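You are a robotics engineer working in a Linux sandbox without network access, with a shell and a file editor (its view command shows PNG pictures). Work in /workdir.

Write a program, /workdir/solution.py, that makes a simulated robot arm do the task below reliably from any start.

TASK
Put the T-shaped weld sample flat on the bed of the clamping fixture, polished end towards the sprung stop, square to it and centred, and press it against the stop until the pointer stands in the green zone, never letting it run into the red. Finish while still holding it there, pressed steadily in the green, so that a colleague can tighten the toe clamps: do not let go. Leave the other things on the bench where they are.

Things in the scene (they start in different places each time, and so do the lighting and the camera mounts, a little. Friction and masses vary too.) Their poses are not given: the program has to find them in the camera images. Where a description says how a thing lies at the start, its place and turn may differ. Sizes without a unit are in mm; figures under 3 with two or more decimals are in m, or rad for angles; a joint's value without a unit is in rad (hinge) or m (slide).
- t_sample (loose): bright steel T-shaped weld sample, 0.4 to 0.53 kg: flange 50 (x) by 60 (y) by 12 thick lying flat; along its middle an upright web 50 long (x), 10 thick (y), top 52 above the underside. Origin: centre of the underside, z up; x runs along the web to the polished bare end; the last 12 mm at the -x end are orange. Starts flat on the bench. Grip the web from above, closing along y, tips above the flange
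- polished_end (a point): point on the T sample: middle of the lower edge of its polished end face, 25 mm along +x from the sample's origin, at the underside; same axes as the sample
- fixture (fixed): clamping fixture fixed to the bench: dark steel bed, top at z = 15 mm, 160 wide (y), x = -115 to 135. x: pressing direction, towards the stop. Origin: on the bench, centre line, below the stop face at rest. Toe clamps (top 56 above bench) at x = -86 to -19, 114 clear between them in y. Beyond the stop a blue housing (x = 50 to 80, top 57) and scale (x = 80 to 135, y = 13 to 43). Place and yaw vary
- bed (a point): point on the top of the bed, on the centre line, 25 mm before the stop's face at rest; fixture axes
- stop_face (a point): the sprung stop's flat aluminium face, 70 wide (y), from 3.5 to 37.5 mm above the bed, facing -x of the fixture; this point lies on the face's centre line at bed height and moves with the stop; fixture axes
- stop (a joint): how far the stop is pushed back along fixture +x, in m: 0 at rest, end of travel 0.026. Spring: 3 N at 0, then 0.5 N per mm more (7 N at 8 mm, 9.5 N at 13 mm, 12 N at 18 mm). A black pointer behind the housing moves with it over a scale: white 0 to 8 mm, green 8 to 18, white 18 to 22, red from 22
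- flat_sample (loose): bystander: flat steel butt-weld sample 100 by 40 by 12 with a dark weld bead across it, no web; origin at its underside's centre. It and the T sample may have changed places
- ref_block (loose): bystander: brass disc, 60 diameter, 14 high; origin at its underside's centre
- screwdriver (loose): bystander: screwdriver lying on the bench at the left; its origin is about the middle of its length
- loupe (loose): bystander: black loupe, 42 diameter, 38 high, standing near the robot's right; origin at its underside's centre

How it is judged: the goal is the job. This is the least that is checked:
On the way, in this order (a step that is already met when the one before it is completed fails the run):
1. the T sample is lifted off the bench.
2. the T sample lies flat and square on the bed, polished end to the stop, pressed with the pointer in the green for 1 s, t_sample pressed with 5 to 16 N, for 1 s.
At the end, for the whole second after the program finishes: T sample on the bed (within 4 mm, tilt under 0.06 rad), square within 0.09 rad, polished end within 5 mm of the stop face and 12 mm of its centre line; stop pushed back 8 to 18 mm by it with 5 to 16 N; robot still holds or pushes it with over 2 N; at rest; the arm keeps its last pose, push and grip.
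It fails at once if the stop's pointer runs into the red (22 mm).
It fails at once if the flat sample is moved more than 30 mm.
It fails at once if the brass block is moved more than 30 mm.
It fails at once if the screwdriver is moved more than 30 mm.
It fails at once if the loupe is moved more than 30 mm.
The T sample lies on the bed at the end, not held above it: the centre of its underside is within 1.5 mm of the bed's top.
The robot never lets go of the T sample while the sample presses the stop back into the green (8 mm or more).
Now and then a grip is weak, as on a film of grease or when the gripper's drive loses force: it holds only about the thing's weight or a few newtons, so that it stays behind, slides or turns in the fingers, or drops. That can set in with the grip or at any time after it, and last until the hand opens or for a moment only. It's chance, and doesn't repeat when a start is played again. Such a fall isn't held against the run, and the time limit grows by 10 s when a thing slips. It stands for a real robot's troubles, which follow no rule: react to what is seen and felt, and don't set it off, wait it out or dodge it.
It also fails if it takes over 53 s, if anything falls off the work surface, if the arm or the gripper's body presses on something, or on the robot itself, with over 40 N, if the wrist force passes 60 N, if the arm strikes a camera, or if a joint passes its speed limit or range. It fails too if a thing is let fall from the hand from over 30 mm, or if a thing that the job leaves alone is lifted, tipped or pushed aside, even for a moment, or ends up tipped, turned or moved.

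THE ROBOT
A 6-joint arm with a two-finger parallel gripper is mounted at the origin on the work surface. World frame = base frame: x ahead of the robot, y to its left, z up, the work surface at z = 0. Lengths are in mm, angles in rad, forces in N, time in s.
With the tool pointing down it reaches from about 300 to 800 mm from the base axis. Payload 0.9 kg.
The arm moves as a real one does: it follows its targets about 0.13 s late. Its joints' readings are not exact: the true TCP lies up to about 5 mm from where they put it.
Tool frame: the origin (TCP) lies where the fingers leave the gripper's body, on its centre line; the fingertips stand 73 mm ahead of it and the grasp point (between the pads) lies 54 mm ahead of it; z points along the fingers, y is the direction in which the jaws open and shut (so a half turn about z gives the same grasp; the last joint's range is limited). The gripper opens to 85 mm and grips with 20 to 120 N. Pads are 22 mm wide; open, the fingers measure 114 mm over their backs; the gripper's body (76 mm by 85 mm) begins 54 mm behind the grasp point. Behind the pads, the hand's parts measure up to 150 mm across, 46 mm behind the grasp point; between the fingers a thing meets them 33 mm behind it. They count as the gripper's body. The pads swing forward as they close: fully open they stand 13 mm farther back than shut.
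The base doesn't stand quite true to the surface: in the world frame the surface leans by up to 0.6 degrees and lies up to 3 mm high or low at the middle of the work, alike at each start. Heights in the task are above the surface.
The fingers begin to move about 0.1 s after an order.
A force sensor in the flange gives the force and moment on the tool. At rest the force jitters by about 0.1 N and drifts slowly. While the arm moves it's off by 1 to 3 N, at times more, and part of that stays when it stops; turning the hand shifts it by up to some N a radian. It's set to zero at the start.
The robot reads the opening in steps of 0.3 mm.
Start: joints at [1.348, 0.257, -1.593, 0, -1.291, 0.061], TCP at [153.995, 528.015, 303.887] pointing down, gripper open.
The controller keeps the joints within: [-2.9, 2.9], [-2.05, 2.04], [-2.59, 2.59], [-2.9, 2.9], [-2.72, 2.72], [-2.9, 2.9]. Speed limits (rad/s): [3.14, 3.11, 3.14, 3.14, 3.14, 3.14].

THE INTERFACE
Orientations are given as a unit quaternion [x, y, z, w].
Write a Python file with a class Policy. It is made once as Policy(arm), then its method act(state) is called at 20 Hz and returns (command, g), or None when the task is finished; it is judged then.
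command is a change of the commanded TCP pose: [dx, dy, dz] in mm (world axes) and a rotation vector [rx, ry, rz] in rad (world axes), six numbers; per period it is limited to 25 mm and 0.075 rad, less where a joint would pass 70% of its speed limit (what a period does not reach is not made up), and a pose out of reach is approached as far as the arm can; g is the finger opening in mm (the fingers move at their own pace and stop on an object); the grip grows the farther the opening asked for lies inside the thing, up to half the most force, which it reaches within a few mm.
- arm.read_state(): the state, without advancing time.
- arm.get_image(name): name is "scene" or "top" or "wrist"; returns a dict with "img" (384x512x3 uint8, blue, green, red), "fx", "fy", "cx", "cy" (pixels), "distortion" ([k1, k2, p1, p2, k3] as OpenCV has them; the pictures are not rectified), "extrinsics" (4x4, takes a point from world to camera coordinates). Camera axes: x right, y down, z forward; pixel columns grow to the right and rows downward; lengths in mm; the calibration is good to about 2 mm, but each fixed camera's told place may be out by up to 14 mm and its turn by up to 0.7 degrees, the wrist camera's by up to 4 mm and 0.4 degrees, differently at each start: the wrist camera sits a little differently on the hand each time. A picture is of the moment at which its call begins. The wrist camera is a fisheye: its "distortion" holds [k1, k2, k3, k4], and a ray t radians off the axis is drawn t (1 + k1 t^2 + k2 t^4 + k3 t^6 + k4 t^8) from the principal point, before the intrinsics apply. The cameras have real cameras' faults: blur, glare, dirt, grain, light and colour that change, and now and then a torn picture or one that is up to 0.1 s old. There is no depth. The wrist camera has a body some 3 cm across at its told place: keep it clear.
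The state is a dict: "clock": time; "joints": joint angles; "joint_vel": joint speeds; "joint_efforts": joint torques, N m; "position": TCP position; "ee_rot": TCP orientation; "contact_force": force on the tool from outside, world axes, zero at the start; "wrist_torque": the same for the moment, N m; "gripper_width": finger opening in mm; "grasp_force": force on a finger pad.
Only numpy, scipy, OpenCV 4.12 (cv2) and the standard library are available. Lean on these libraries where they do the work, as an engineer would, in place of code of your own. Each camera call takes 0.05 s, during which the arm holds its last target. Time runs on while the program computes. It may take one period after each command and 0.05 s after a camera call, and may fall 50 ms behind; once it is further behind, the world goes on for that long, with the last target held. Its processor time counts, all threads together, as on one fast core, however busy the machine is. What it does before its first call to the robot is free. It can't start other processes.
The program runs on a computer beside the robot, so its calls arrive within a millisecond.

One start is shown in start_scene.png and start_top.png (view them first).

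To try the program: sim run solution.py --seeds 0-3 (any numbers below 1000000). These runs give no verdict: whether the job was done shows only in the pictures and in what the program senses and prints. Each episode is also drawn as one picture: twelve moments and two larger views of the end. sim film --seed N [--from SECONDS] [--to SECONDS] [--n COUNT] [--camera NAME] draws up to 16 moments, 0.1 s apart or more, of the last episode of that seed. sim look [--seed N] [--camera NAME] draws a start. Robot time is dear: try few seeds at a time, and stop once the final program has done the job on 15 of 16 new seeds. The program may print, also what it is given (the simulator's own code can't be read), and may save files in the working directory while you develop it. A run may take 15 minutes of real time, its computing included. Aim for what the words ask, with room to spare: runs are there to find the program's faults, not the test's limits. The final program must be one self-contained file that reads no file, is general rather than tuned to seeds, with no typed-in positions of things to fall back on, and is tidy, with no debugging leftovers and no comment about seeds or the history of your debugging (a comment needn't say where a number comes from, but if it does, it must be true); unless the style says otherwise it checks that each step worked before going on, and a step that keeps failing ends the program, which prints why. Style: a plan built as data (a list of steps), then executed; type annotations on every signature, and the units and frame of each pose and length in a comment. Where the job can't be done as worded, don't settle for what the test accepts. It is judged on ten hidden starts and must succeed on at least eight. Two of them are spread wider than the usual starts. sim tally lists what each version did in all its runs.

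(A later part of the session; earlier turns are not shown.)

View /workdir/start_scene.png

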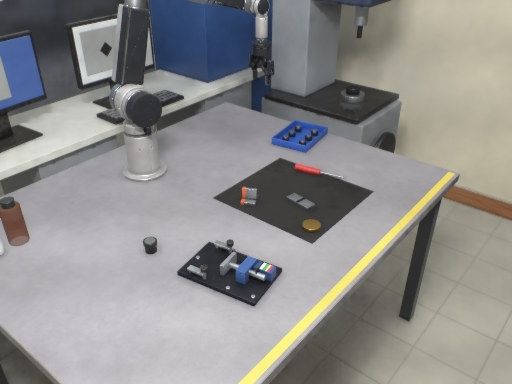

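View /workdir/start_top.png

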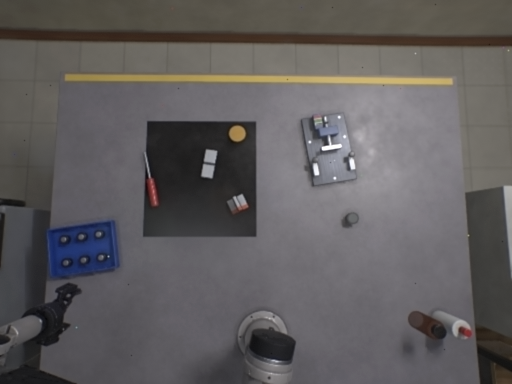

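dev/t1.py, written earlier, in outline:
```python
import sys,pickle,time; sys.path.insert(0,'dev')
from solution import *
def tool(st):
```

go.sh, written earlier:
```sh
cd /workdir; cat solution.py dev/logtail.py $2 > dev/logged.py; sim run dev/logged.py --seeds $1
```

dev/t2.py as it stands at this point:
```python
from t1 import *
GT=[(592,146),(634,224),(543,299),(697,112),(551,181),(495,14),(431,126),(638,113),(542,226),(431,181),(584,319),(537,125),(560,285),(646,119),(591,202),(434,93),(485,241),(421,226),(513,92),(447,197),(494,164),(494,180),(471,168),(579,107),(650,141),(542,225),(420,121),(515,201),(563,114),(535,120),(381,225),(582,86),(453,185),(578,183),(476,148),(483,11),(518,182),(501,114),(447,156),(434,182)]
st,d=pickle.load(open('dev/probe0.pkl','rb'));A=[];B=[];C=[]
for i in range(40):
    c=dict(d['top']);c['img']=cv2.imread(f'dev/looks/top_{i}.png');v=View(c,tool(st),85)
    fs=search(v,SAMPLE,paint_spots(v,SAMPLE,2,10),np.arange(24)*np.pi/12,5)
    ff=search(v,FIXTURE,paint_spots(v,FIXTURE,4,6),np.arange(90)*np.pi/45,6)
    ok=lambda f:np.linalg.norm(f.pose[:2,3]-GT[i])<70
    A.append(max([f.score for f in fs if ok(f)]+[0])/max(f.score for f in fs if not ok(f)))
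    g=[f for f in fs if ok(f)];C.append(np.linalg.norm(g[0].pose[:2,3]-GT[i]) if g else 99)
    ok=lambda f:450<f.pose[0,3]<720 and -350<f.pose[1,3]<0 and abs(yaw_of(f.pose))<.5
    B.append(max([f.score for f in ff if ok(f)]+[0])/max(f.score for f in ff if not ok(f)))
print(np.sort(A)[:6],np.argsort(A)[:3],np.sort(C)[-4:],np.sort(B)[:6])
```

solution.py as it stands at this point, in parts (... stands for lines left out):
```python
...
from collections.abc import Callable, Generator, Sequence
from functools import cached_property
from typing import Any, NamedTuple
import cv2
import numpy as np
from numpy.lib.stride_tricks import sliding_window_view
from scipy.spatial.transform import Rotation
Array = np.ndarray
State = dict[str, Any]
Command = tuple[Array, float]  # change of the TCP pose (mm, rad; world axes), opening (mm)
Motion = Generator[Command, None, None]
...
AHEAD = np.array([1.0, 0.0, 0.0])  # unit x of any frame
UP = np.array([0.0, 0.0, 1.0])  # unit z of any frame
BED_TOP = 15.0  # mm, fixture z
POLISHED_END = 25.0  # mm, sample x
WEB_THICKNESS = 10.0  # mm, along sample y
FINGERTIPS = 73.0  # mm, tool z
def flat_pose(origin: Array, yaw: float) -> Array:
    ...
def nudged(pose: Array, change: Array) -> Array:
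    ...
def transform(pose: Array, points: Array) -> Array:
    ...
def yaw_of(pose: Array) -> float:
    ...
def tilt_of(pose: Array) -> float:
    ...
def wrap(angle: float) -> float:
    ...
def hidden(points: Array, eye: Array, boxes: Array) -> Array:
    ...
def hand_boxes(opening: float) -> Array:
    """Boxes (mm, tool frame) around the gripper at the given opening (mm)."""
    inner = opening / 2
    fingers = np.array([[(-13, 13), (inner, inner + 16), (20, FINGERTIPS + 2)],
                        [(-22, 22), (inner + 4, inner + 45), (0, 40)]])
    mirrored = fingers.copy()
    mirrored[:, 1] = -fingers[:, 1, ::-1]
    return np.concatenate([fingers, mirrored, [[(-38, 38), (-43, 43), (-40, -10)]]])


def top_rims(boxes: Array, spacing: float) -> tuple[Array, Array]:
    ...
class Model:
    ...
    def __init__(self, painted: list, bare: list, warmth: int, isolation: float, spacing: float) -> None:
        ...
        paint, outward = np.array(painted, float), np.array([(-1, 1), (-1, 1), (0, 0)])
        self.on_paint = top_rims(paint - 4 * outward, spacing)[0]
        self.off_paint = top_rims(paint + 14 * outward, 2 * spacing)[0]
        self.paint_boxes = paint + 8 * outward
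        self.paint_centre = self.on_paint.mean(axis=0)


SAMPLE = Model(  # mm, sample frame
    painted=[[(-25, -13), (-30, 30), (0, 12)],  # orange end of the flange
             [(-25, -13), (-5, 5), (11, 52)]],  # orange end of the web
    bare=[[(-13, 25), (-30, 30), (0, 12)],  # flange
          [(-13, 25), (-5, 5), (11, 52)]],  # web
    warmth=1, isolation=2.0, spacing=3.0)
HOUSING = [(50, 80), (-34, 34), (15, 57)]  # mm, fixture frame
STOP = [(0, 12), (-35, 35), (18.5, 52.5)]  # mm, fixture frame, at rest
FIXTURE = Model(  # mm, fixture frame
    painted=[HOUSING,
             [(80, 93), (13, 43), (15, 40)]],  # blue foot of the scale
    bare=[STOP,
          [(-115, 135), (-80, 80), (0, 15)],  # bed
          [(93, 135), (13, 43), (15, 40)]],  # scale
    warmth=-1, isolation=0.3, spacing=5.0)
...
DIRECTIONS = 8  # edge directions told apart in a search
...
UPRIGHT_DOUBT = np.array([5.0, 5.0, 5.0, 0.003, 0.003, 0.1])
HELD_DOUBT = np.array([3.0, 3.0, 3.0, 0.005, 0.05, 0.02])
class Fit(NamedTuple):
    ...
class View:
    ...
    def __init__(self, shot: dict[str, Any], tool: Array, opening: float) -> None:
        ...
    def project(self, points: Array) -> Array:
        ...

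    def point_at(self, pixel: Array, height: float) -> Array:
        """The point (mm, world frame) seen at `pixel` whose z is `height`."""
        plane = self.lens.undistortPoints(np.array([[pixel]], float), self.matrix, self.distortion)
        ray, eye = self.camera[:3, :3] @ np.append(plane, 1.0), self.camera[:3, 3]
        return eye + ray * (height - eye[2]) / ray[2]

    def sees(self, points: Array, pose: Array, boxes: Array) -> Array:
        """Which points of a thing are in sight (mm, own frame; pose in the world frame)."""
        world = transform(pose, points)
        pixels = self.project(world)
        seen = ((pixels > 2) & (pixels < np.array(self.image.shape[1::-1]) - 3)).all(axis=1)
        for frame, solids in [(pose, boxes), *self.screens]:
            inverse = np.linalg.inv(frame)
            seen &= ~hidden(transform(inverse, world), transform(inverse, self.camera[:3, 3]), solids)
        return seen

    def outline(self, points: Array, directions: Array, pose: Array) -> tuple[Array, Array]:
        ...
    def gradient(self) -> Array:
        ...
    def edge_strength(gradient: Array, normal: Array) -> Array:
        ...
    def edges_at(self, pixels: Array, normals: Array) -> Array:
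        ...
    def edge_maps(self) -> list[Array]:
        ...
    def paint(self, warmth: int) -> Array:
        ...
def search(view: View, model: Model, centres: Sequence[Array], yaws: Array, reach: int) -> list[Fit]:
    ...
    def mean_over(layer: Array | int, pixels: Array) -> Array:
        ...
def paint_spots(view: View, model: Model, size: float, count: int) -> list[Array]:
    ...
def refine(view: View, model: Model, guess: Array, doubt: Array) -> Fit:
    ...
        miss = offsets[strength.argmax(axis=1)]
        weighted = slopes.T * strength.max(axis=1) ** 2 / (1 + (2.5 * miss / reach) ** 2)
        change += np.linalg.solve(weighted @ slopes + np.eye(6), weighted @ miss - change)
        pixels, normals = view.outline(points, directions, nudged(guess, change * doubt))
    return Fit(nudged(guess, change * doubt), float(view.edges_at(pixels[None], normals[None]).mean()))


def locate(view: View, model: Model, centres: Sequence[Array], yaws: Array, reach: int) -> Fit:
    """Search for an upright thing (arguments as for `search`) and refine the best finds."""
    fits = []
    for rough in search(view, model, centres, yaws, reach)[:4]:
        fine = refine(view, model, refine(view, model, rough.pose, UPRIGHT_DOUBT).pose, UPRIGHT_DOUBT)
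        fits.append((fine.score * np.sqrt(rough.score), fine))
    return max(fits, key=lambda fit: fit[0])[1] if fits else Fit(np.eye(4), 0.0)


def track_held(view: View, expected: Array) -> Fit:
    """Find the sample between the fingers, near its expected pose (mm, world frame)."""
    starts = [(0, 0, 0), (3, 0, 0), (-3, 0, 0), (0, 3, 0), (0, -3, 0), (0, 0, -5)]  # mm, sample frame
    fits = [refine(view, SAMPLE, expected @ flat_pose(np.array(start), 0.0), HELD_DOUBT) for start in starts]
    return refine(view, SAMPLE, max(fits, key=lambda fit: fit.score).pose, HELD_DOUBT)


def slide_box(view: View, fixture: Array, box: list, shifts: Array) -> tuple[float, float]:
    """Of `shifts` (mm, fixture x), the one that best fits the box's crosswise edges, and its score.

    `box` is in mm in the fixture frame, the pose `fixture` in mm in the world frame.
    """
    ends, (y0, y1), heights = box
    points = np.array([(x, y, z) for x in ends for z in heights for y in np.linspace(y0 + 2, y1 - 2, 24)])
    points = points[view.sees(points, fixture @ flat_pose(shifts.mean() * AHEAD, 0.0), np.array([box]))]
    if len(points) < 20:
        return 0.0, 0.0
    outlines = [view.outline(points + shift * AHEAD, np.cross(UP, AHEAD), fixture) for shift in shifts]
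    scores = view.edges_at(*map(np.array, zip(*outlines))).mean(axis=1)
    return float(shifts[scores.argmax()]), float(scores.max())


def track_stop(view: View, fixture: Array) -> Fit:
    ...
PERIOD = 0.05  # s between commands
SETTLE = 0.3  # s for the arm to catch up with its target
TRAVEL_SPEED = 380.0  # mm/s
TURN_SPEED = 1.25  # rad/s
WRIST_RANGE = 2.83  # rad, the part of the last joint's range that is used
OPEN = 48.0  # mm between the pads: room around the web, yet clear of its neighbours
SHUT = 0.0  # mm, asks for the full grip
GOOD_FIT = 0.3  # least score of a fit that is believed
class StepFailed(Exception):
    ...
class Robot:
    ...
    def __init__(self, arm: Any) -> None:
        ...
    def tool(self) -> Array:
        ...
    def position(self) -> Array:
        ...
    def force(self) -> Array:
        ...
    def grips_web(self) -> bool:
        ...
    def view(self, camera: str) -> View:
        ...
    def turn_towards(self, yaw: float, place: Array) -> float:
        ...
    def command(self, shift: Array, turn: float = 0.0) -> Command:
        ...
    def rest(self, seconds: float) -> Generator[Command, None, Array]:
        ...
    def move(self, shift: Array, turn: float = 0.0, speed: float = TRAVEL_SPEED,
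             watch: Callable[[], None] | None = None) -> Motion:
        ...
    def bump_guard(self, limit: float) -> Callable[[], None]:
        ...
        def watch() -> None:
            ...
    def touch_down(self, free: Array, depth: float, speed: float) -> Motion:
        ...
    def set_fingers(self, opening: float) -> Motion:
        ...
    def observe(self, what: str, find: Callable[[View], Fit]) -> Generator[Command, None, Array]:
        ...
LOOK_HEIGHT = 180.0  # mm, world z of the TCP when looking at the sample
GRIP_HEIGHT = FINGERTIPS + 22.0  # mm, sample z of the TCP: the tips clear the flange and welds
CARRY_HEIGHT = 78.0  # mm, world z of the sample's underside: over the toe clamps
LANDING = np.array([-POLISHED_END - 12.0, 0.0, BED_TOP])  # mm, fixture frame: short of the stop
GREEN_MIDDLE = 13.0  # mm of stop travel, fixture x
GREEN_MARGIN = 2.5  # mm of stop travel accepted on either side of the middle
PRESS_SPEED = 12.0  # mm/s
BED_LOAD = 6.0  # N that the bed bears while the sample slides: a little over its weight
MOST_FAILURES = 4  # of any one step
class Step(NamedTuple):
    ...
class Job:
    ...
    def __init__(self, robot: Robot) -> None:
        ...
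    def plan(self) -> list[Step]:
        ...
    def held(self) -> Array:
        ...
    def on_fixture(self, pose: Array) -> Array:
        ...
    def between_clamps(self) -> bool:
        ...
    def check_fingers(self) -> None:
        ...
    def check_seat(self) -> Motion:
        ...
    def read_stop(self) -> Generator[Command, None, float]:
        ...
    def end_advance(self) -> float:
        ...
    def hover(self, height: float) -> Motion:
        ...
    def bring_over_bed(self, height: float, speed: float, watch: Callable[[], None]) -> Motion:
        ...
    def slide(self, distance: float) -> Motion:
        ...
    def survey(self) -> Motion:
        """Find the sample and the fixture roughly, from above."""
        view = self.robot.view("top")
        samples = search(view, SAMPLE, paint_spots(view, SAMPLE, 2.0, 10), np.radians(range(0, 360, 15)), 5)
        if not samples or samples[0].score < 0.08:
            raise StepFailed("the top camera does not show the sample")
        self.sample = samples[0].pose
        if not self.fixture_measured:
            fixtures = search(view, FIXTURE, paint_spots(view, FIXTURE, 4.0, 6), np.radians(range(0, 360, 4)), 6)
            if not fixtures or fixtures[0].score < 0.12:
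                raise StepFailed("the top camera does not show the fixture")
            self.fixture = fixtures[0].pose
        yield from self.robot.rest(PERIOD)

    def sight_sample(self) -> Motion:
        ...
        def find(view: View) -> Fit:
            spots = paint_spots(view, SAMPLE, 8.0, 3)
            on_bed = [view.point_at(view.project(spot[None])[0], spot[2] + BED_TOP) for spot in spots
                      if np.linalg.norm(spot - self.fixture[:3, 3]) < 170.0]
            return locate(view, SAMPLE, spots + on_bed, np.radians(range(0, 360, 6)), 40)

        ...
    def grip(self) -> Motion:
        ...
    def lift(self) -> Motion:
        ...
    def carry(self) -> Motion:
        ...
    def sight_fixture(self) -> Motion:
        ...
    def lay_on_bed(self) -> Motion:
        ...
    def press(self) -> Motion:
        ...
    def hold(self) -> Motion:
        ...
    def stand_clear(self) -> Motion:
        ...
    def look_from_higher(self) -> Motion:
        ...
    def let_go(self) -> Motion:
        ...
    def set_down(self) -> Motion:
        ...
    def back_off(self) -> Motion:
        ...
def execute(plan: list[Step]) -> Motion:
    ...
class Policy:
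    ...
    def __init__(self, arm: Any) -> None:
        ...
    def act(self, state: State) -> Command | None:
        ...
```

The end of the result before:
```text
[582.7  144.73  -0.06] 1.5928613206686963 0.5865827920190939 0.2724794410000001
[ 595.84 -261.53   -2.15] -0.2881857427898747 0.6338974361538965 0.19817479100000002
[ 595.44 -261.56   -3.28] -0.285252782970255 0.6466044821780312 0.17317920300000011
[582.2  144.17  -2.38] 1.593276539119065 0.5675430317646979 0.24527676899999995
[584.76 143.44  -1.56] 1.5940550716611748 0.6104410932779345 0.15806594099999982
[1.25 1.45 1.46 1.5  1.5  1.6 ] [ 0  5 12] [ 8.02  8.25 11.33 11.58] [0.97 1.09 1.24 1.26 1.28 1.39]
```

```bash
cd /workdir; cat > dev/t4.py <<'E'
from t1 import *
st,d=pickle.load(open('dev/probe0.pkl','rb'));B=[];C=[]
for i in range(40):
    c=dict(d['top']);c['img']=cv2.imread(f'dev/looks/top_{i}.png');v=View(c,tool(st),85)
    ff=search(v,FIXTURE,paint_spots(v,FIXTURE,4,6),np.arange(90)*np.pi/45,6)
    ok=lambda f:450<f.pose[0,3]<720 and -350<f.pose[1,3]<0 and abs(yaw_of(f.pose))<.5
    g=[f for f in ff if ok(f)][0];b=[f for f in ff if not ok(f)][0]
    rg,rb=[refine(v,FIXTURE,f.pose,UPRIGHT_DOUBT) for f in(g,b)]
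    L=locate(v,FIXTURE,paint_spots(v,FIXTURE,4,6),np.arange(90)*np.pi/45,6)
    C.append((ok(L),L.score,np.linalg.norm(L.pose[:3,3]-g.pose[:3,3]),abs(L.pose[2,3])))
    if g.score/b.score<1.4: print(i,np.array([g.score,b.score,rg.score,rb.score]),b.pose[:3,3],yaw_of(b.pose))
print(np.min(C,0),np.max(C,0))
E
python3 dev/t4.py
cat > dev/show.py <<'E'
from t1 import *
L=pickle.load(open(sys.argv[1],'rb'));print('\n'.join(L['txt']))
if len(sys.argv)>2:
    for n,st,r in L['st']:
        if float(sys.argv[2])<=st['clock']<=float(sys.argv[3]): print('%.2f'%st['clock'],n,st['position'],st['contact_force'],r and r[0][:3],'%.1f %.0f'%(st['gripper_width'],st['grasp_force']))
S=[s for s in L['shots'] if 'pose' in s];out=[]
for s in S[::2][-16:]:
    v=View(s['c'],s['tool'],s['st']['gripper_width']);im=s['c']['img'].copy()
    m=SAMPLE if 'sample' in s['what'] else FIXTURE if 'fixture' in s['what'] else Model([STOP],[],1,1,5)
    draw(im,v,m,s['pose'],1);cv2.putText(im,'%.1f %s %.2f'%(s['st']['clock'],s['step'],s['score']),(5,15),0,.5,(0,0,255));out.append(im)
while len(out)%4: out.append(out[0]*0)
cv2.imwrite('dev/m.png',np.vstack([np.hstack(out[i:i+4]) for i in range(0,len(out),4)]))
E
bash dev/go.sh 1; python3 dev/show.py $(ls -t dev/logs/*|head -1)
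```

View /workdir/dev/m.png

```text
14 [0.28 0.26 0.48 0.32] [318.36 630.09   0.  ] 1.8151424220741028
15 [0.28 0.23 0.51 0.33] [317.33 600.81   0.  ] 1.9547687622336491
22 [0.38 0.28 0.59 0.4 ] [282.83 598.48   0.  ] 1.8151424220741028
23 [0.26 0.27 0.51 0.36] [321.27 607.52   0.  ] 1.8151424220741028
25 [0.34 0.24 0.55 0.31] [300.07 594.61   0.  ] 1.8849555921538759
28 [0.3  0.24 0.48 0.3 ] [285.93 592.2    0.  ] 1.8151424220741028
39 [0.31 0.24 0.47 0.32] [295.21 615.57   0.  ] 1.9547687622336491
[1.   0.47 0.72 0.39] [ 1.    0.7  23.67 22.23]
seed 1: stopped at 53.00 s: out of time (53.0 s, 3.99 s of it while the program computed)
  peaks (forces smoothed over 0.04 s; joint_speed as a share of its limit): {'wrist_N': 22.84, 'joint_speed': 0.22}
  printed:
    dev/logs/99063.pkl
    Step 'lay on bed' failed: the sample slipped by 3.3 mm and 0.02 rad.
    Step 'lift' failed: the sample slipped by 4.6 mm and 0.03 rad.
    Step 'lift' failed: the sample slipped by 3.1 mm and 0.01 rad.
    Step 'lift' failed: the sample slipped by 3.2 mm and 0.01 rad.
    Step 'lay on bed' failed: the sample slipped by 4.6 mm and 0.06 rad.
seed 1 drawn, picture: /workdir/pics/film_3_1.png
1 run
3.80 sight sample: the sample [0.79, 0.79] [ -4.25 -20.    -3.48] mrad [  -2.    1. -120.] F [-1.66  0.28 -0.06] w 48.0 g 0
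6.75 grip: the sample in the fingers [0.77, 0.85] [ 0.12  1.64 -1.87] mrad [3. 7. 1.] F [-2.78 -0.25  8.09] w 8.9 g 62
7.80 lift: the sample in its seat [0.79, 0.77] [-0.62  0.3  -0.48] mrad [ 1.  2. -1.] F [-1.98 -0.62 -4.21] w 8.9 g 60
9.25 lift: the sample in its seat [0.76, 0.76] [-0.53  0.33 -0.72] mrad [ 3.  2. -1.] F [-1.75 -0.03 -4.85] w 8.9 g 60
12.09 sight fixture: the fixture [0.65, 0.7] [  3.1  -19.31  -4.15] mrad [-1.  1. -9.] F [-2.97 -0.64 -4.73] w 8.9 g 60
13.04 lay on bed: the sample in its seat [0.71, 0.7] [-0.86  0.5  -2.  ] mrad [  1. -11.   6.] F [-4.1   0.52 -4.06] w 8.9 g 60
14.89 lay on bed: the sample in its seat [0.74, 0.75] [ 2.93  0.07 -0.47] mrad [ 3. -3. -1.] F [-3.85 -0.02 -5.04] w 8.9 g 60
16.54 lay on bed: the sample in its seat [0.75, 0.74] [ 3.17  0.03 -0.88] mrad [  5. -17.  -2.] F [-2.52  0.24 11.24] w 8.9 g 62
20.38 sight sample: the sample [0.83, 0.83] [ 0.85  1.95 13.8 ] mrad [-1. -0.  2.] F [ 1.42 -0.84  4.4 ] w 48.0 g 0
23.33 grip: the sample in the fingers [0.73, 0.7, 0.7] [ 4.04  2.3  -1.55] mrad [  4. -19. -10.] F [ 0.82  0.75 14.69] w 8.9 g 62
24.58 lift: the sample in its seat [0.76, 0.77, 0.76, 0.74] [ 4.56  0.37 -0.63] mrad [  3. -29.   7.] F [ 0.23  0.14 -0.51] w 8.9 g 60
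29.01 sight sample: the sample [0.81, 0.82] [ 1.69  1.39 14.59] mrad [-2.  1.  1.] F [0.51 0.29 4.3 ] w 48.0 g 0
31.86 grip: the sample in the fingers [0.78, 0.79] [ 2.86  1.93 -1.08] mrad [ 6. 32. 16.] F [ 0.04 -0.92 13.8 ] w 8.9 g 62
32.91 lift: the sample in its seat [0.76, 0.79] [ 3.04  0.47 -0.41] mrad [  5.  -9. -17.] F [ 0.16 -0.25  0.16] w 8.9 g 60
37.27 sight sample: the sample [0.81, 0.82] [ 1.63  1.29 14.52] mrad [-2.  1.  1.] F [-0.13  0.06  4.93] w 48.0 g 0
40.12 grip: the sample in the fingers [0.78, 0.78] [ 0.94  1.93 -1.01] mrad [ 5. 41. 14.] F [ 0.36  0.2  13.7 ] w 8.9 g 62
41.17 lift: the sample in its seat [0.81, 0.79] [ 3.18  0.55 -0.19] mrad [  4.  -6. -14.] F [ 0.94 -0.46 -0.19] w 8.9 g 60
45.49 sight sample: the sample [0.82, 0.82] [ 1.84  1.4  14.8 ] mrad [-2.  1.  0.] F [ 0.54 -0.58  4.36] w 48.0 g 0
48.34 grip: the sample in the fingers [0.78, 0.78] [-0.03  1.84 -1.8 ] mrad [  5. -10.  10.] F [ 0.35 -0.36 14.45] w 8.9 g 62
49.49 lift: the sample in its seat [0.79, 0.78, 0.8] [2.84 0.36 0.27] mrad [ 6. 38.  4.] F [ 0.59 -0.59 -0.4 ] w 8.9 g 60
50.89 lay on bed: the sample in its seat [0.77, 0.73, 0.77] [ 4.54  0.17 -0.84] mrad [  5. -64.  -9.] F [ 0.4  -0.31  1.19] w 8.9 g 60
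```

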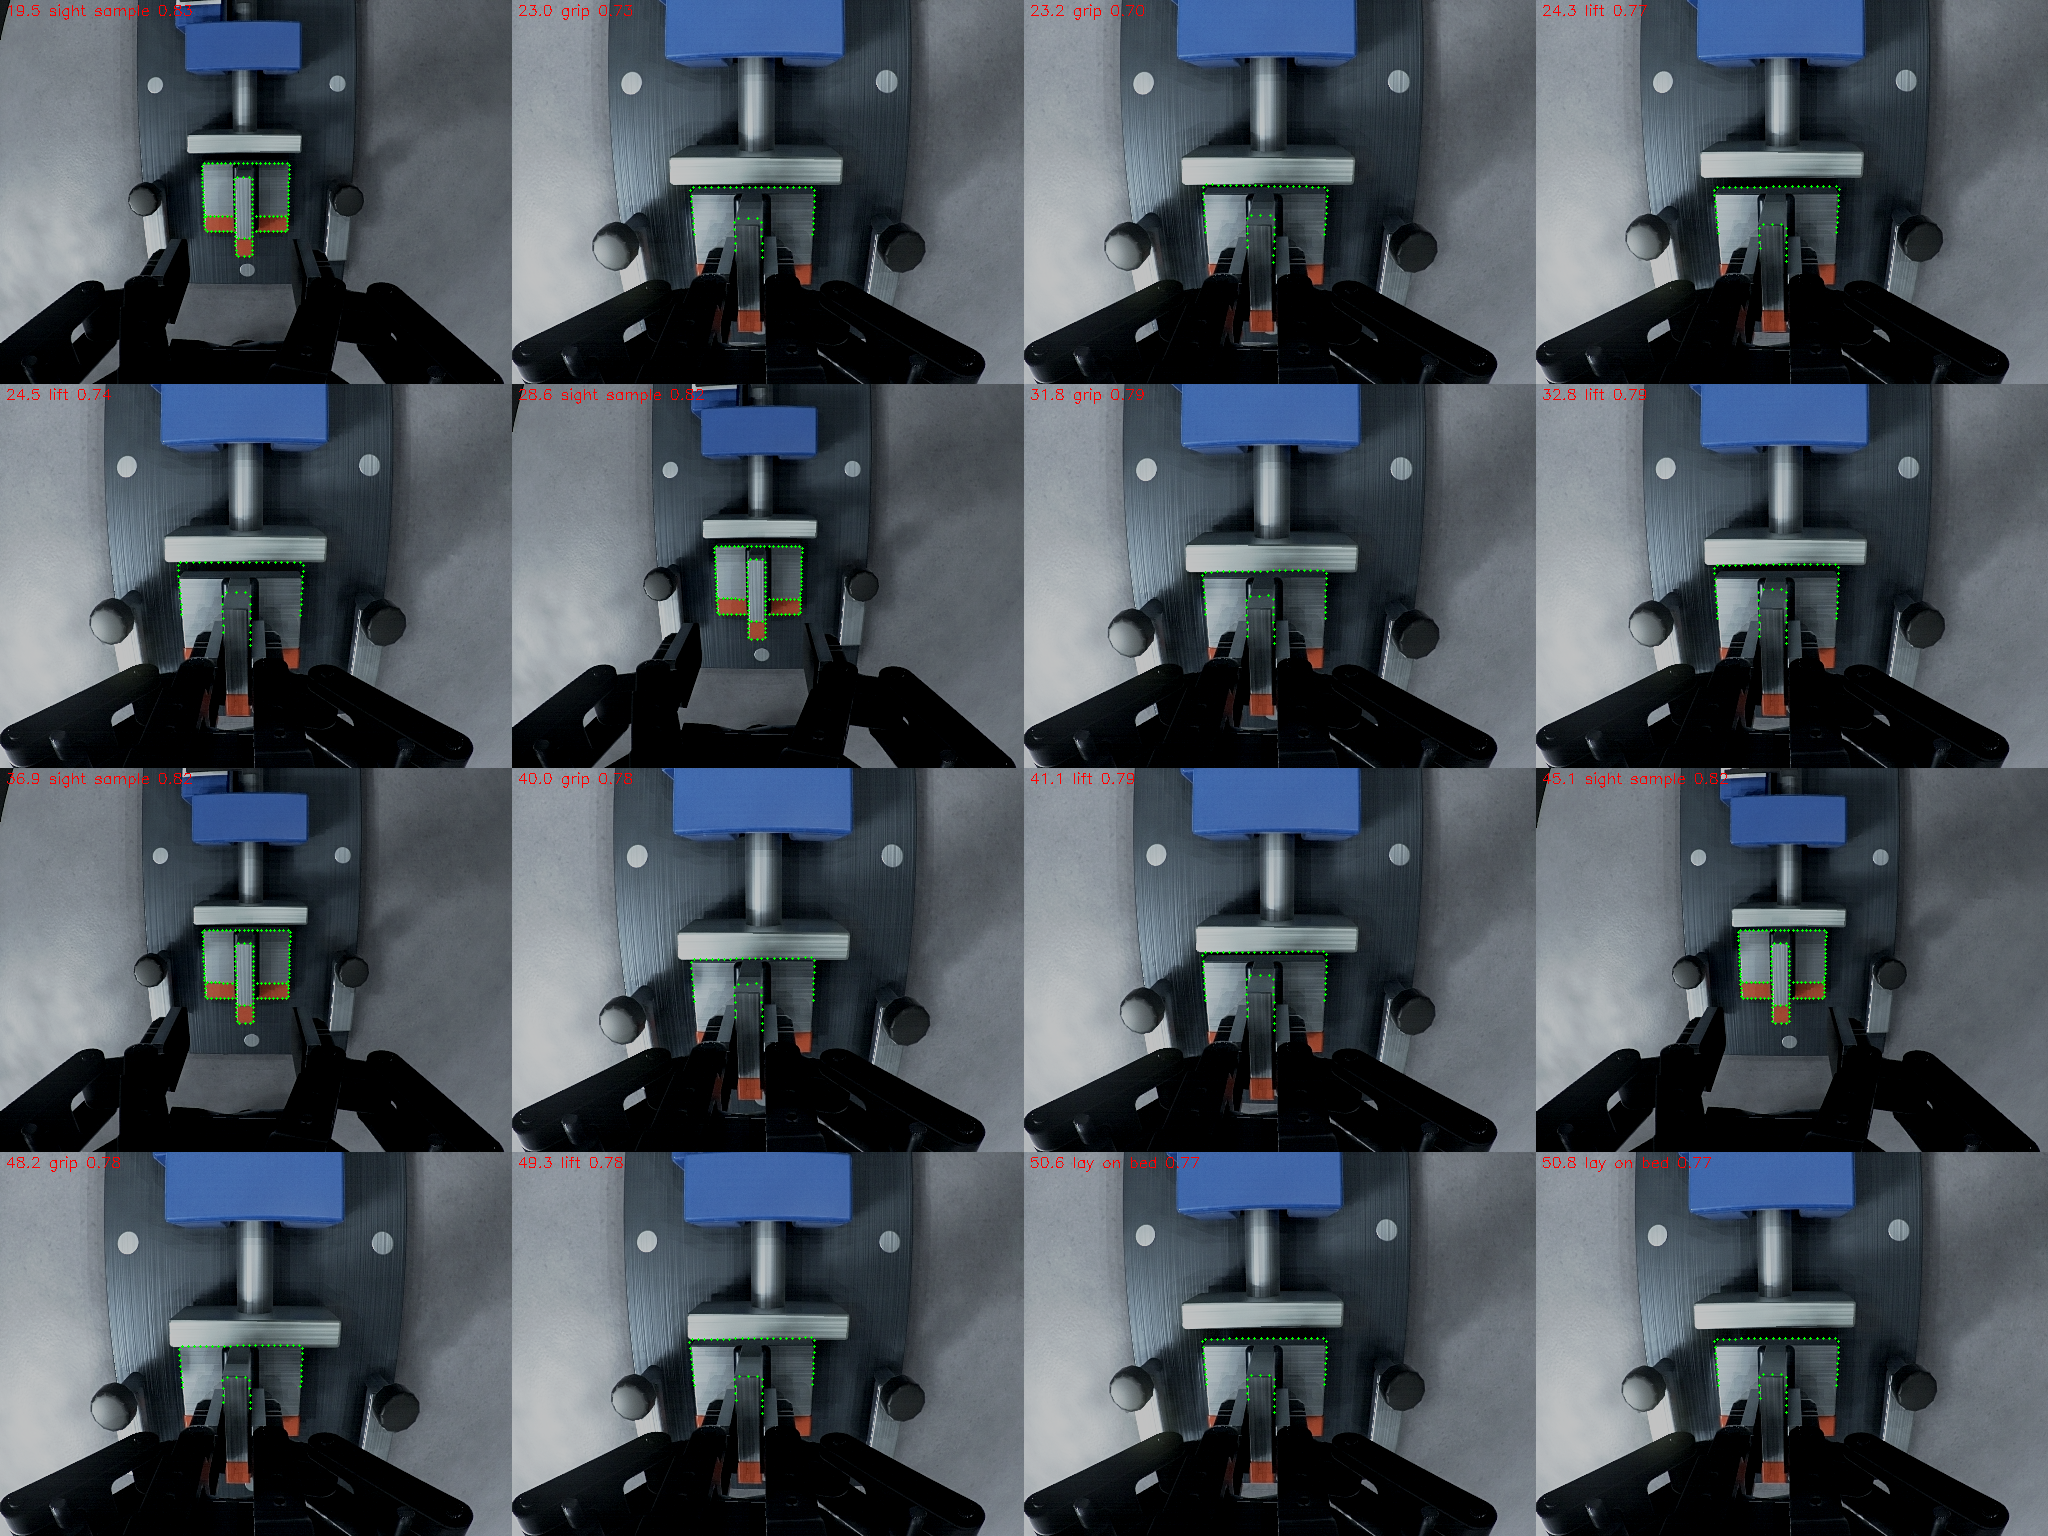

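```bash
cd /workdir; python3 - <<'E'
s=open('solution.py').read()
s=s.replace('''    fingers = np.array([[(-13, 13), (inner, inner + 16), (20, FINGERTIPS + 2)],
                        [(-22, 22), (inner + 4, inner + 45), (0, 40)]])''','''    fingers = np.array([[(-11, 11), (inner + 4, inner + 10), (25, FINGERTIPS)],
                        [(-18, 18), (inner + 8, inner + 45), (0, 25)]])''')
s=s.replace("[[(-38, 38), (-43, 43), (-40, -10)]]","[[(-30, 30), (-43, 43), (-40, -10)]]")
s=s.replace('''SAMPLE = Model(  # mm, sample frame
    painted=[[(-25, -13), (-30, 30), (0, 12)],  # orange end of the flange
             [(-25, -13), (-5, 5), (11, 52)]],  # orange end of the web
    bare=[[(-13, 25), (-30, 30), (0, 12)],  # flange
          [(-13, 25), (-5, 5), (11, 52)]],  # web
    warmth=1, isolation=2.0, spacing=3.0)
''','''ORANGE_END = [[(-25, -13), (-30, 30), (0, 12)], [(-25, -13), (-5, 5), (11, 52)]]  # mm, sample frame
BARE_STEEL = [[(-13, 25), (-30, 30), (0, 12)], [(-13, 25), (-5, 5), (11, 52)]]  # mm, sample frame


def held_sample_model() -> Model:
    """The sample as it shows between the fingers: its long sides and its orange marks.

    The polished end is left out, as it is easily mistaken for the stop right beside it.
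    """
    model = Model(ORANGE_END, BARE_STEEL, warmth=1, isolation=1.0, spacing=2.0)
    marks, directions = top_rims(np.array(ORANGE_END, float), 0.6)  # mm, sample frame
    x, y, z = marks.T
    clear = (directions[:, 0] == 0) & ((z > 12) | ((x > -25) & (abs(y) > 20)))
    lengthwise = model.rim_direction[:, 1] == 0
    model.rim = np.vstack([model.rim[lengthwise], marks[clear]])
    model.rim_direction = np.vstack([model.rim_direction[lengthwise], directions[clear]])
    return model


SAMPLE = Model(ORANGE_END, BARE_STEEL, warmth=1, isolation=2.0, spacing=3.0)
HELD_SAMPLE = held_sample_model()
''')
a=s.index("    starts = [(0, 0, 0)"); b=s.index("def slide_box")
s=s[:a]+'''    centre = transform(expected, HELD_SAMPLE.paint_centre)
    return locate(view, HELD_SAMPLE, [centre], np.array([yaw_of(expected)]), 25, HELD_DOUBT)


'''+s[b:]
s=s.replace('''yaws: Array, reach: int) -> Fit:
    """Search for an upright thing (arguments as for `search`) and refine the best finds."""''','''yaws: Array, reach: int,
           doubt: Array = UPRIGHT_DOUBT) -> Fit:
    """Search for a thing and refine the best finds (arguments as for `search` and `refine`)."""''')
s=s.replace("rough.pose, UPRIGHT_DOUBT).pose, UPRIGHT_DOUBT)","rough.pose, doubt).pose, doubt)")
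s=s.replace('''            fixtures = search(view, FIXTURE, paint_spots(view, FIXTURE, 4.0, 6), np.radians(range(0, 360, 4)), 6)
            if not fixtures or fixtures[0].score < 0.12:
                raise StepFailed("the top camera does not show the fixture")
            self.fixture = fixtures[0].pose
''','''            fit = locate(view, FIXTURE, paint_spots(view, FIXTURE, 4.0, 6), np.radians(range(0, 360, 4)), 6)
            if fit.score < 0.4:
                raise StepFailed("the top camera does not show the fixture")
            self.fixture = flat_pose(view.at_height(fit.pose[:3, 3], 0.0), yaw_of(fit.pose))
''')
s=s.replace("view.point_at(view.project(spot[None])[0], spot[2] + BED_TOP)","view.at_height(spot, spot[2] + BED_TOP)")
s=s.replace('''    def sees(self''','''    def at_height(self, point: Array, height: float) -> Array:
        """`point` moved along its line of sight until its z is `height` (mm, world frame)."""
        return self.point_at(self.project(point[None])[0], height)

    def sees(self''')
open('solution.py','w').write(s)
E
cat > dev/t5.py <<'E'
from t1 import *
for fn in sys.argv[1:]:
  L=pickle.load(open(fn,'rb'));out=[]
  for s in L['shots']:
    w=s.get('what','')
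    if 'sample in' not in w: continue
    v=View(s['c'],s['tool'],s['st']['gripper_width']);t0=time.process_time()
    if 'fingers' in w: e=flat_pose(np.append(s['tool'][:2,3],s['sample'][2,3]),yaw_of(s['tool']))
    else: e=s['tool']@seat
    f=track_held(v,e);q=np.linalg.inv(e)@f.pose;dt=time.process_time()-t0
    if 'fingers' in w: seat=np.linalg.inv(s['tool'])@f.pose
    k=track_stop(v,s['fixture'])
    print('%.1f'%s['st']['clock'],s['step'],q[:3,3],np.rint(1000*Rotation.from_matrix(q[:3,:3]).as_rotvec()),'%.2f %.3f'%(f.score,dt),'stop %.1f %.2f'%((np.linalg.inv(s['fixture'])@k.pose)[0,3],k.score))
    im=cv2.resize(s['c']['img'],None,fx=3,fy=3);draw(im,v,HELD_SAMPLE,f.pose,3);out.append(im[500:1100,520:1000])
cv2.imwrite('dev/n.png',np.hstack(out[::max(1,len(out)//4)][:4]))
E
python3 dev/t5.py dev/logs/99063.pkl; python3 dev/show.py dev/logs/99063.pkl 14.9 17.8 | tail -58
```

View /workdir/dev/n.png

```text
6.5 grip [  0.94 -13.59   1.06] [-1. -3.  2.] 0.12 0.040 stop 0.0 0.00
6.7 grip [  1.93 -13.74   1.37] [-1. -5. 14.] 0.17 0.027 stop 0.0 0.00
7.6 lift [  0.25 -12.29   0.74] [  1.   1. -16.] 0.21 0.029 stop 0.0 0.00
7.7 lift [  0.17 -12.17   1.49] [  2.  -4. -13.] 0.24 0.028 stop 0.0 0.00
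9.1 lift [ -0.59 -12.26   2.05] [ 2. -4. -0.] 0.22 0.030 stop -2.8 0.00
9.2 lift [  0.8  -12.2    1.75] [ 2. -6. -4.] 0.20 0.028 stop -2.8 0.00
12.8 lay on bed [  0.39 -12.26   2.7 ] [-1.  0. -6.] 0.39 0.029 stop -0.2 0.61
12.9 lay on bed [  0.26 -12.31   2.52] [-2.  3. -7.] 0.40 0.024 stop -0.2 0.60
14.7 lay on bed [ -0.3  -12.3    3.82] [-2.  6. -3.] 0.33 0.036 stop -2.4 0.58
14.8 lay on bed [  0.37 -12.27   3.9 ] [-2.  6. -2.] 0.31 0.030 stop -2.2 0.59
16.3 lay on bed [ -1.67 -12.03  -1.89] [  6. -32. -31.] 0.32 0.025 stop -2.2 0.58
16.4 lay on bed [  0.2  -12.24  -2.25] [  6. -25. -29.] 0.28 0.035 stop -2.2 0.59
23.0 grip [  1.62 -13.86   2.89] [-2.  9. 24.] 0.18 0.029 stop -2.0 0.57
23.1 grip [  0.72 -13.76  -1.14] [ 0.  9. 15.] 0.14 0.029 stop -2.0 0.58
23.2 grip [  1.15 -13.87   0.53] [-1. 12. 20.] 0.16 0.023 stop -2.0 0.57
24.2 lift [ -3.36 -14.07  -7.06] [ -2. -31.   6.] 0.32 0.033 stop -2.2 0.56
24.3 lift [  1.45 -13.82  -7.22] [  0. -22.  -5.] 0.31 0.028 stop -2.2 0.57
24.4 lift [ -1.61 -13.69  -6.97] [ -1. -19. -12.] 0.31 0.030 stop -2.2 0.57
24.5 lift [  1.02 -13.7   -7.5 ] [  1. -20. -12.] 0.32 0.029 stop -2.2 0.56
31.7 grip [  3.18 -13.71  -1.83] [ 1. 12. 22.] 0.18 0.029 stop -2.2 0.57
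31.8 grip [  0.16 -13.85  -0.11] [-0.  4. 12.] 0.18 0.029 stop -2.2 0.56
32.7 lift [  0.28 -13.96  -2.02] [ -6. -12.  22.] 0.28 0.030 stop -2.2 0.56
32.8 lift [ -1.73 -13.88  -2.69] [-5. -0. 13.] 0.29 0.029 stop -2.4 0.58
39.9 grip [  0.06 -13.58  -0.83] [ 0.  1. 12.] 0.19 0.030 stop -0.8 0.57
40.0 grip [  3.62 -13.59  -0.78] [ -0. -11.   3.] 0.19 0.029 stop -0.8 0.57
41.0 lift [-3.13  6.91 -3.38] [ 1. 26.  1.] 0.37 0.029 stop -2.2 0.57
41.1 lift [-3.36  6.93 -3.87] [ 1. 26.  4.] 0.36 0.028 stop -1.8 0.56
48.1 grip [  2.09 -13.77  -0.08] [-1. -1.  8.] 0.14 0.029 stop -2.0 0.56
48.2 grip [ 3.09 -9.92 -0.91] [  0.  19. -27.] 0.30 0.028 stop -2.2 0.57
49.2 lift [-2.16  3.25 -4.75] [ 2.  6. 24.] 0.39 0.029 stop -2.2 0.57
49.3 lift [-2.74  3.35 -5.31] [ 2. -1. 18.] 0.35 0.029 stop -2.2 0.57
49.4 lift [-2.36  3.22 -2.82] [ 0.  8. 34.] 0.34 0.029 stop -0.6 0.55
50.6 lay on bed [-3.62  3.19 -2.27] [ 1. -3. 28.] 0.33 0.029 stop -2.4 0.58
50.7 lay on bed [-4.98  3.13 -2.3 ] [ 1. -2. 30.] 0.32 0.028 stop -2.2 0.57
50.8 lay on bed [-4.87  3.11 -1.87] [ 0. -7. 27.] 0.31 0.029 stop -2.2 0.57
49.49 lift: the sample in its seat [0.79, 0.78, 0.8] [2.84 0.36 0.27] mrad [ 6. 38.  4.] F [ 0.59 -0.59 -0.4 ] w 8.9 g 60
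50.89 lay on bed: the sample in its seat [0.77, 0.73, 0.77] [ 4.54  0.17 -0.84] mrad [  5. -64.  -9.] F [ 0.4  -0.31  1.19] w 8.9 g 60
14.94 lay on bed [ 536.18 -242.15  114.56] [-4.09  0.06 -4.82] [0. 0. 0.] 8.9 60
14.99 lay on bed [ 536.17 -242.15  114.56] [-3.92  0.17 -4.81] [0. 0. 0.] 8.9 60
15.04 lay on bed [ 536.18 -242.15  114.58] [-3.81 -0.03 -4.75] [-0.   -0.   -0.25] 8.9 60
15.09 lay on bed [ 536.18 -242.15  114.57] [-3.97 -0.14 -4.64] [-0.   -0.   -0.25] 8.9 60
15.14 lay on bed [ 536.15 -242.14  114.54] [-3.92 -0.17 -4.63] [-0.   -0.   -0.25] 8.9 60
15.19 lay on bed [ 536.08 -242.12  114.31] [-3.95 -0.18 -5.14] [-0.   -0.   -0.25] 8.9 60
15.24 lay on bed [ 536.01 -242.09  113.98] [-3.58  0.2  -5.29] [-0.   -0.   -0.25] 8.9 60
15.29 lay on bed [ 535.97 -242.06  113.64] [-3.88  0.16 -5.24] [-0.   -0.   -0.25] 8.9 60
15.34 lay on bed [ 535.97 -242.08  113.36] [-3.51 -0.19 -5.49] [-0.   -0.   -0.25] 8.9 60
15.39 lay on bed [ 535.99 -242.08  113.11] [-3.56 -0.24 -4.88] [-0.   -0.   -0.25] 8.9 60
15.44 lay on bed [ 536.   -242.09  112.87] [-3.27 -0.25 -4.42] [-0.   -0.   -0.25] 8.9 60
15.49 lay on bed [ 536.02 -242.09  112.65] [-3.41 -0.4  -4.8 ] [-0.   -0.   -0.25] 8.9 60
15.54 lay on bed [ 536.04 -242.1   112.42] [-3.5  -0.29 -4.96] [-0.   -0.   -0.25] 8.9 60
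15.59 lay on bed [ 536.05 -242.1   112.18] [-3.73 -0.41 -5.13] [-0.   -0.   -0.25] 8.9 60
15.64 lay on bed [ 536.05 -242.11  111.95] [-3.96 -0.54 -5.16] [-0.   -0.   -0.25] 8.9 60
15.69 lay on bed [ 536.05 -242.1   111.7 ] [-3.58 -0.31 -5.18] [-0.   -0.   -0.25] 8.9 60
15.74 lay on bed [ 536.06 -242.1   111.46] [-3.98  0.08 -5.07] [-0.   -0.   -0.25] 8.9 60
15.79 lay on bed [ 536.06 -242.1   111.21] [-3.79 -0.13 -5.03] [-0.   -0.   -0.25] 8.9 60
15.84 lay on bed [ 536.06 -242.11  110.97] [-4.07 -0.39 -5.09] [-0.   -0.   -0.25] 8.9 60
15.89 lay on bed [ 536.06 -242.11  110.71] [-4.29 -0.18 -5.33] [-0.   -0.   -0.25] 8.9 60
15.94 lay on bed [ 536.06 -242.1   110.47] [-3.93 -0.27 -4.77] [-0.   -0.   -0.25] 8.9 60
15.99 lay on bed [ 536.06 -242.11  110.23] [-4.77 -0.35 -3.44] [-0.   -0.   -0.25] 8.9 61
16.04 lay on bed [ 536.11 -242.14  110.17] [-5.4   0.1  -0.48] [0. 0. 0.] 8.9 61
16.09 lay on bed [ 536.2  -242.16  110.15] [-5.43 -0.28  0.1 ] [0. 0. 0.] 8.9 61
16.14 lay on bed [ 536.27 -242.2   110.13] [-5.44 -0.04  1.42] [0. 0. 0.] 8.9 61
16.19 lay on bed [ 536.3  -242.21  110.11] [-5.43 -0.03  2.45] [0. 0. 0.] 8.9 61
16.24 lay on bed [ 536.32 -242.21  110.11] [-5.83  0.21  3.21] [0. 0. 0.] 8.9 62
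16.29 lay on bed [ 536.33 -242.21  110.08] [-5.75  0.3   3.94] [0. 0. 0.] 8.9 62
16.34 lay on bed [ 536.34 -242.22  110.08] [-5.89  0.19  4.58] [0. 0. 0.] 8.9 62
16.44 lay on bed [ 536.33 -242.21  110.06] [-6.26  0.39  6.15] [0. 0. 0.] 8.9 62
16.54 R:lay on bed [ 536.33 -242.22  110.06] [-6.47  0.31  6.44] [0. 0. 0.] 8.9 62
16.59 R:lay on bed [ 536.33 -242.22  110.07] [-6.29  0.34  6.22] [0. 0. 0.] 8.9 62
16.64 R:lay on bed [ 536.33 -242.22  110.06] [-5.99  0.4   6.26] [0. 0. 0.] 8.9 62
16.69 R:lay on bed [ 536.33 -242.22  110.06] [-6.28  0.28  6.45] [0. 0. 0.] 8.9 62
16.74 R:lay on bed [ 536.32 -242.22  110.05] [-6.14  0.46  6.38] [0. 0. 0.] 8.9 62
16.79 R:lay on bed [ 536.34 -242.21  110.06] [-6.46  0.49  6.33] [0. 0. 0.] 8.9 62
16.84 R:lay on bed [ 536.34 -242.22  110.06] [-6.34  0.3   6.16] [-0. -0. -1.] 8.9 62
16.89 R:lay on bed [ 536.33 -242.22  110.06] [-6.18  0.5   6.24] [-0. -0. -1.] 8.9 62
16.94 R:lay on bed [ 536.41 -242.25  110.02] [-7.13  0.62 10.93] [0. 0. 0.] 8.9 63
16.99 R:lay on bed [ 536.5  -242.29  109.97] [-8.87  1.13 19.36] [0. 0. 0.] 8.9 64
17.04 R:lay on bed [ 536.5  -242.29  109.96] [-9.76  1.25 20.74] [0. 0. 0.] 8.9 64
17.09 R:lay on bed [ 536.49 -242.3   109.96] [-9.97  1.5  21.06] [0. 0. 0.] 8.9 64
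17.14 R:lay on bed [ 536.52 -242.31  109.97] [-9.84  1.5  20.72] [0. 0. 0.] 8.9 64
17.19 R:lay on bed [ 536.69 -242.38  109.95] [-8.87  1.83 19.89] [0. 0. 0.] 8.9 64
17.24 R:lay on bed [ 536.72 -242.38  109.96] [-8.82  1.77 20.16] [0. 0. 0.] 8.9 64
17.29 R:lay on bed [ 536.71 -242.38  109.96] [-8.93  1.55 20.13] [0. 0. 0.] 8.9 64
17.34 R:lay on bed [ 536.72 -242.38  109.96] [-9.06  1.59 20.02] [0. 0. 0.] 8.9 64
17.39 R:lay on bed [ 536.94 -242.46  109.19] [-3.5  -0.84  0.81] [0. 0. 0.] 14.8 0
17.44 R:lay on bed [ 536.73 -242.36  108.2 ] [-3.87 -0.1   0.56] [0. 0. 0.] 22.3 0
17.49 R:lay on bed [ 536.45 -242.26  107.5 ] [-3.33 -0.22  0.39] [0. 0. 0.] 29.9 0
17.54 R:lay on bed [ 536.3  -242.2   107.17] [-3.76  0.01  0.48] [0. 0. 0.] 37.1 0
17.59 R:lay on bed [ 536.26 -242.19  107.09] [-3.52 -0.01  0.45] [0. 0. 0.] 44.6 0
17.64 R:lay on bed [ 536.26 -242.19  107.1 ] [-3.59 -0.08  0.27] [0. 0. 0.] 48.0 0
17.69 R:lay on bed [ 536.26 -242.18  107.1 ] [-3.52  0.15  0.18] [0. 0. 0.] 48.0 0
17.74 R:lay on bed [ 536.26 -242.19  107.09] [-3.55  0.15  0.31] [0. 0. 0.] 48.0 0
17.79 R:lay on bed [ 536.26 -242.18  107.09] [-3.55 -0.01  0.35] [0.   0.   0.13] 48.0 0
```

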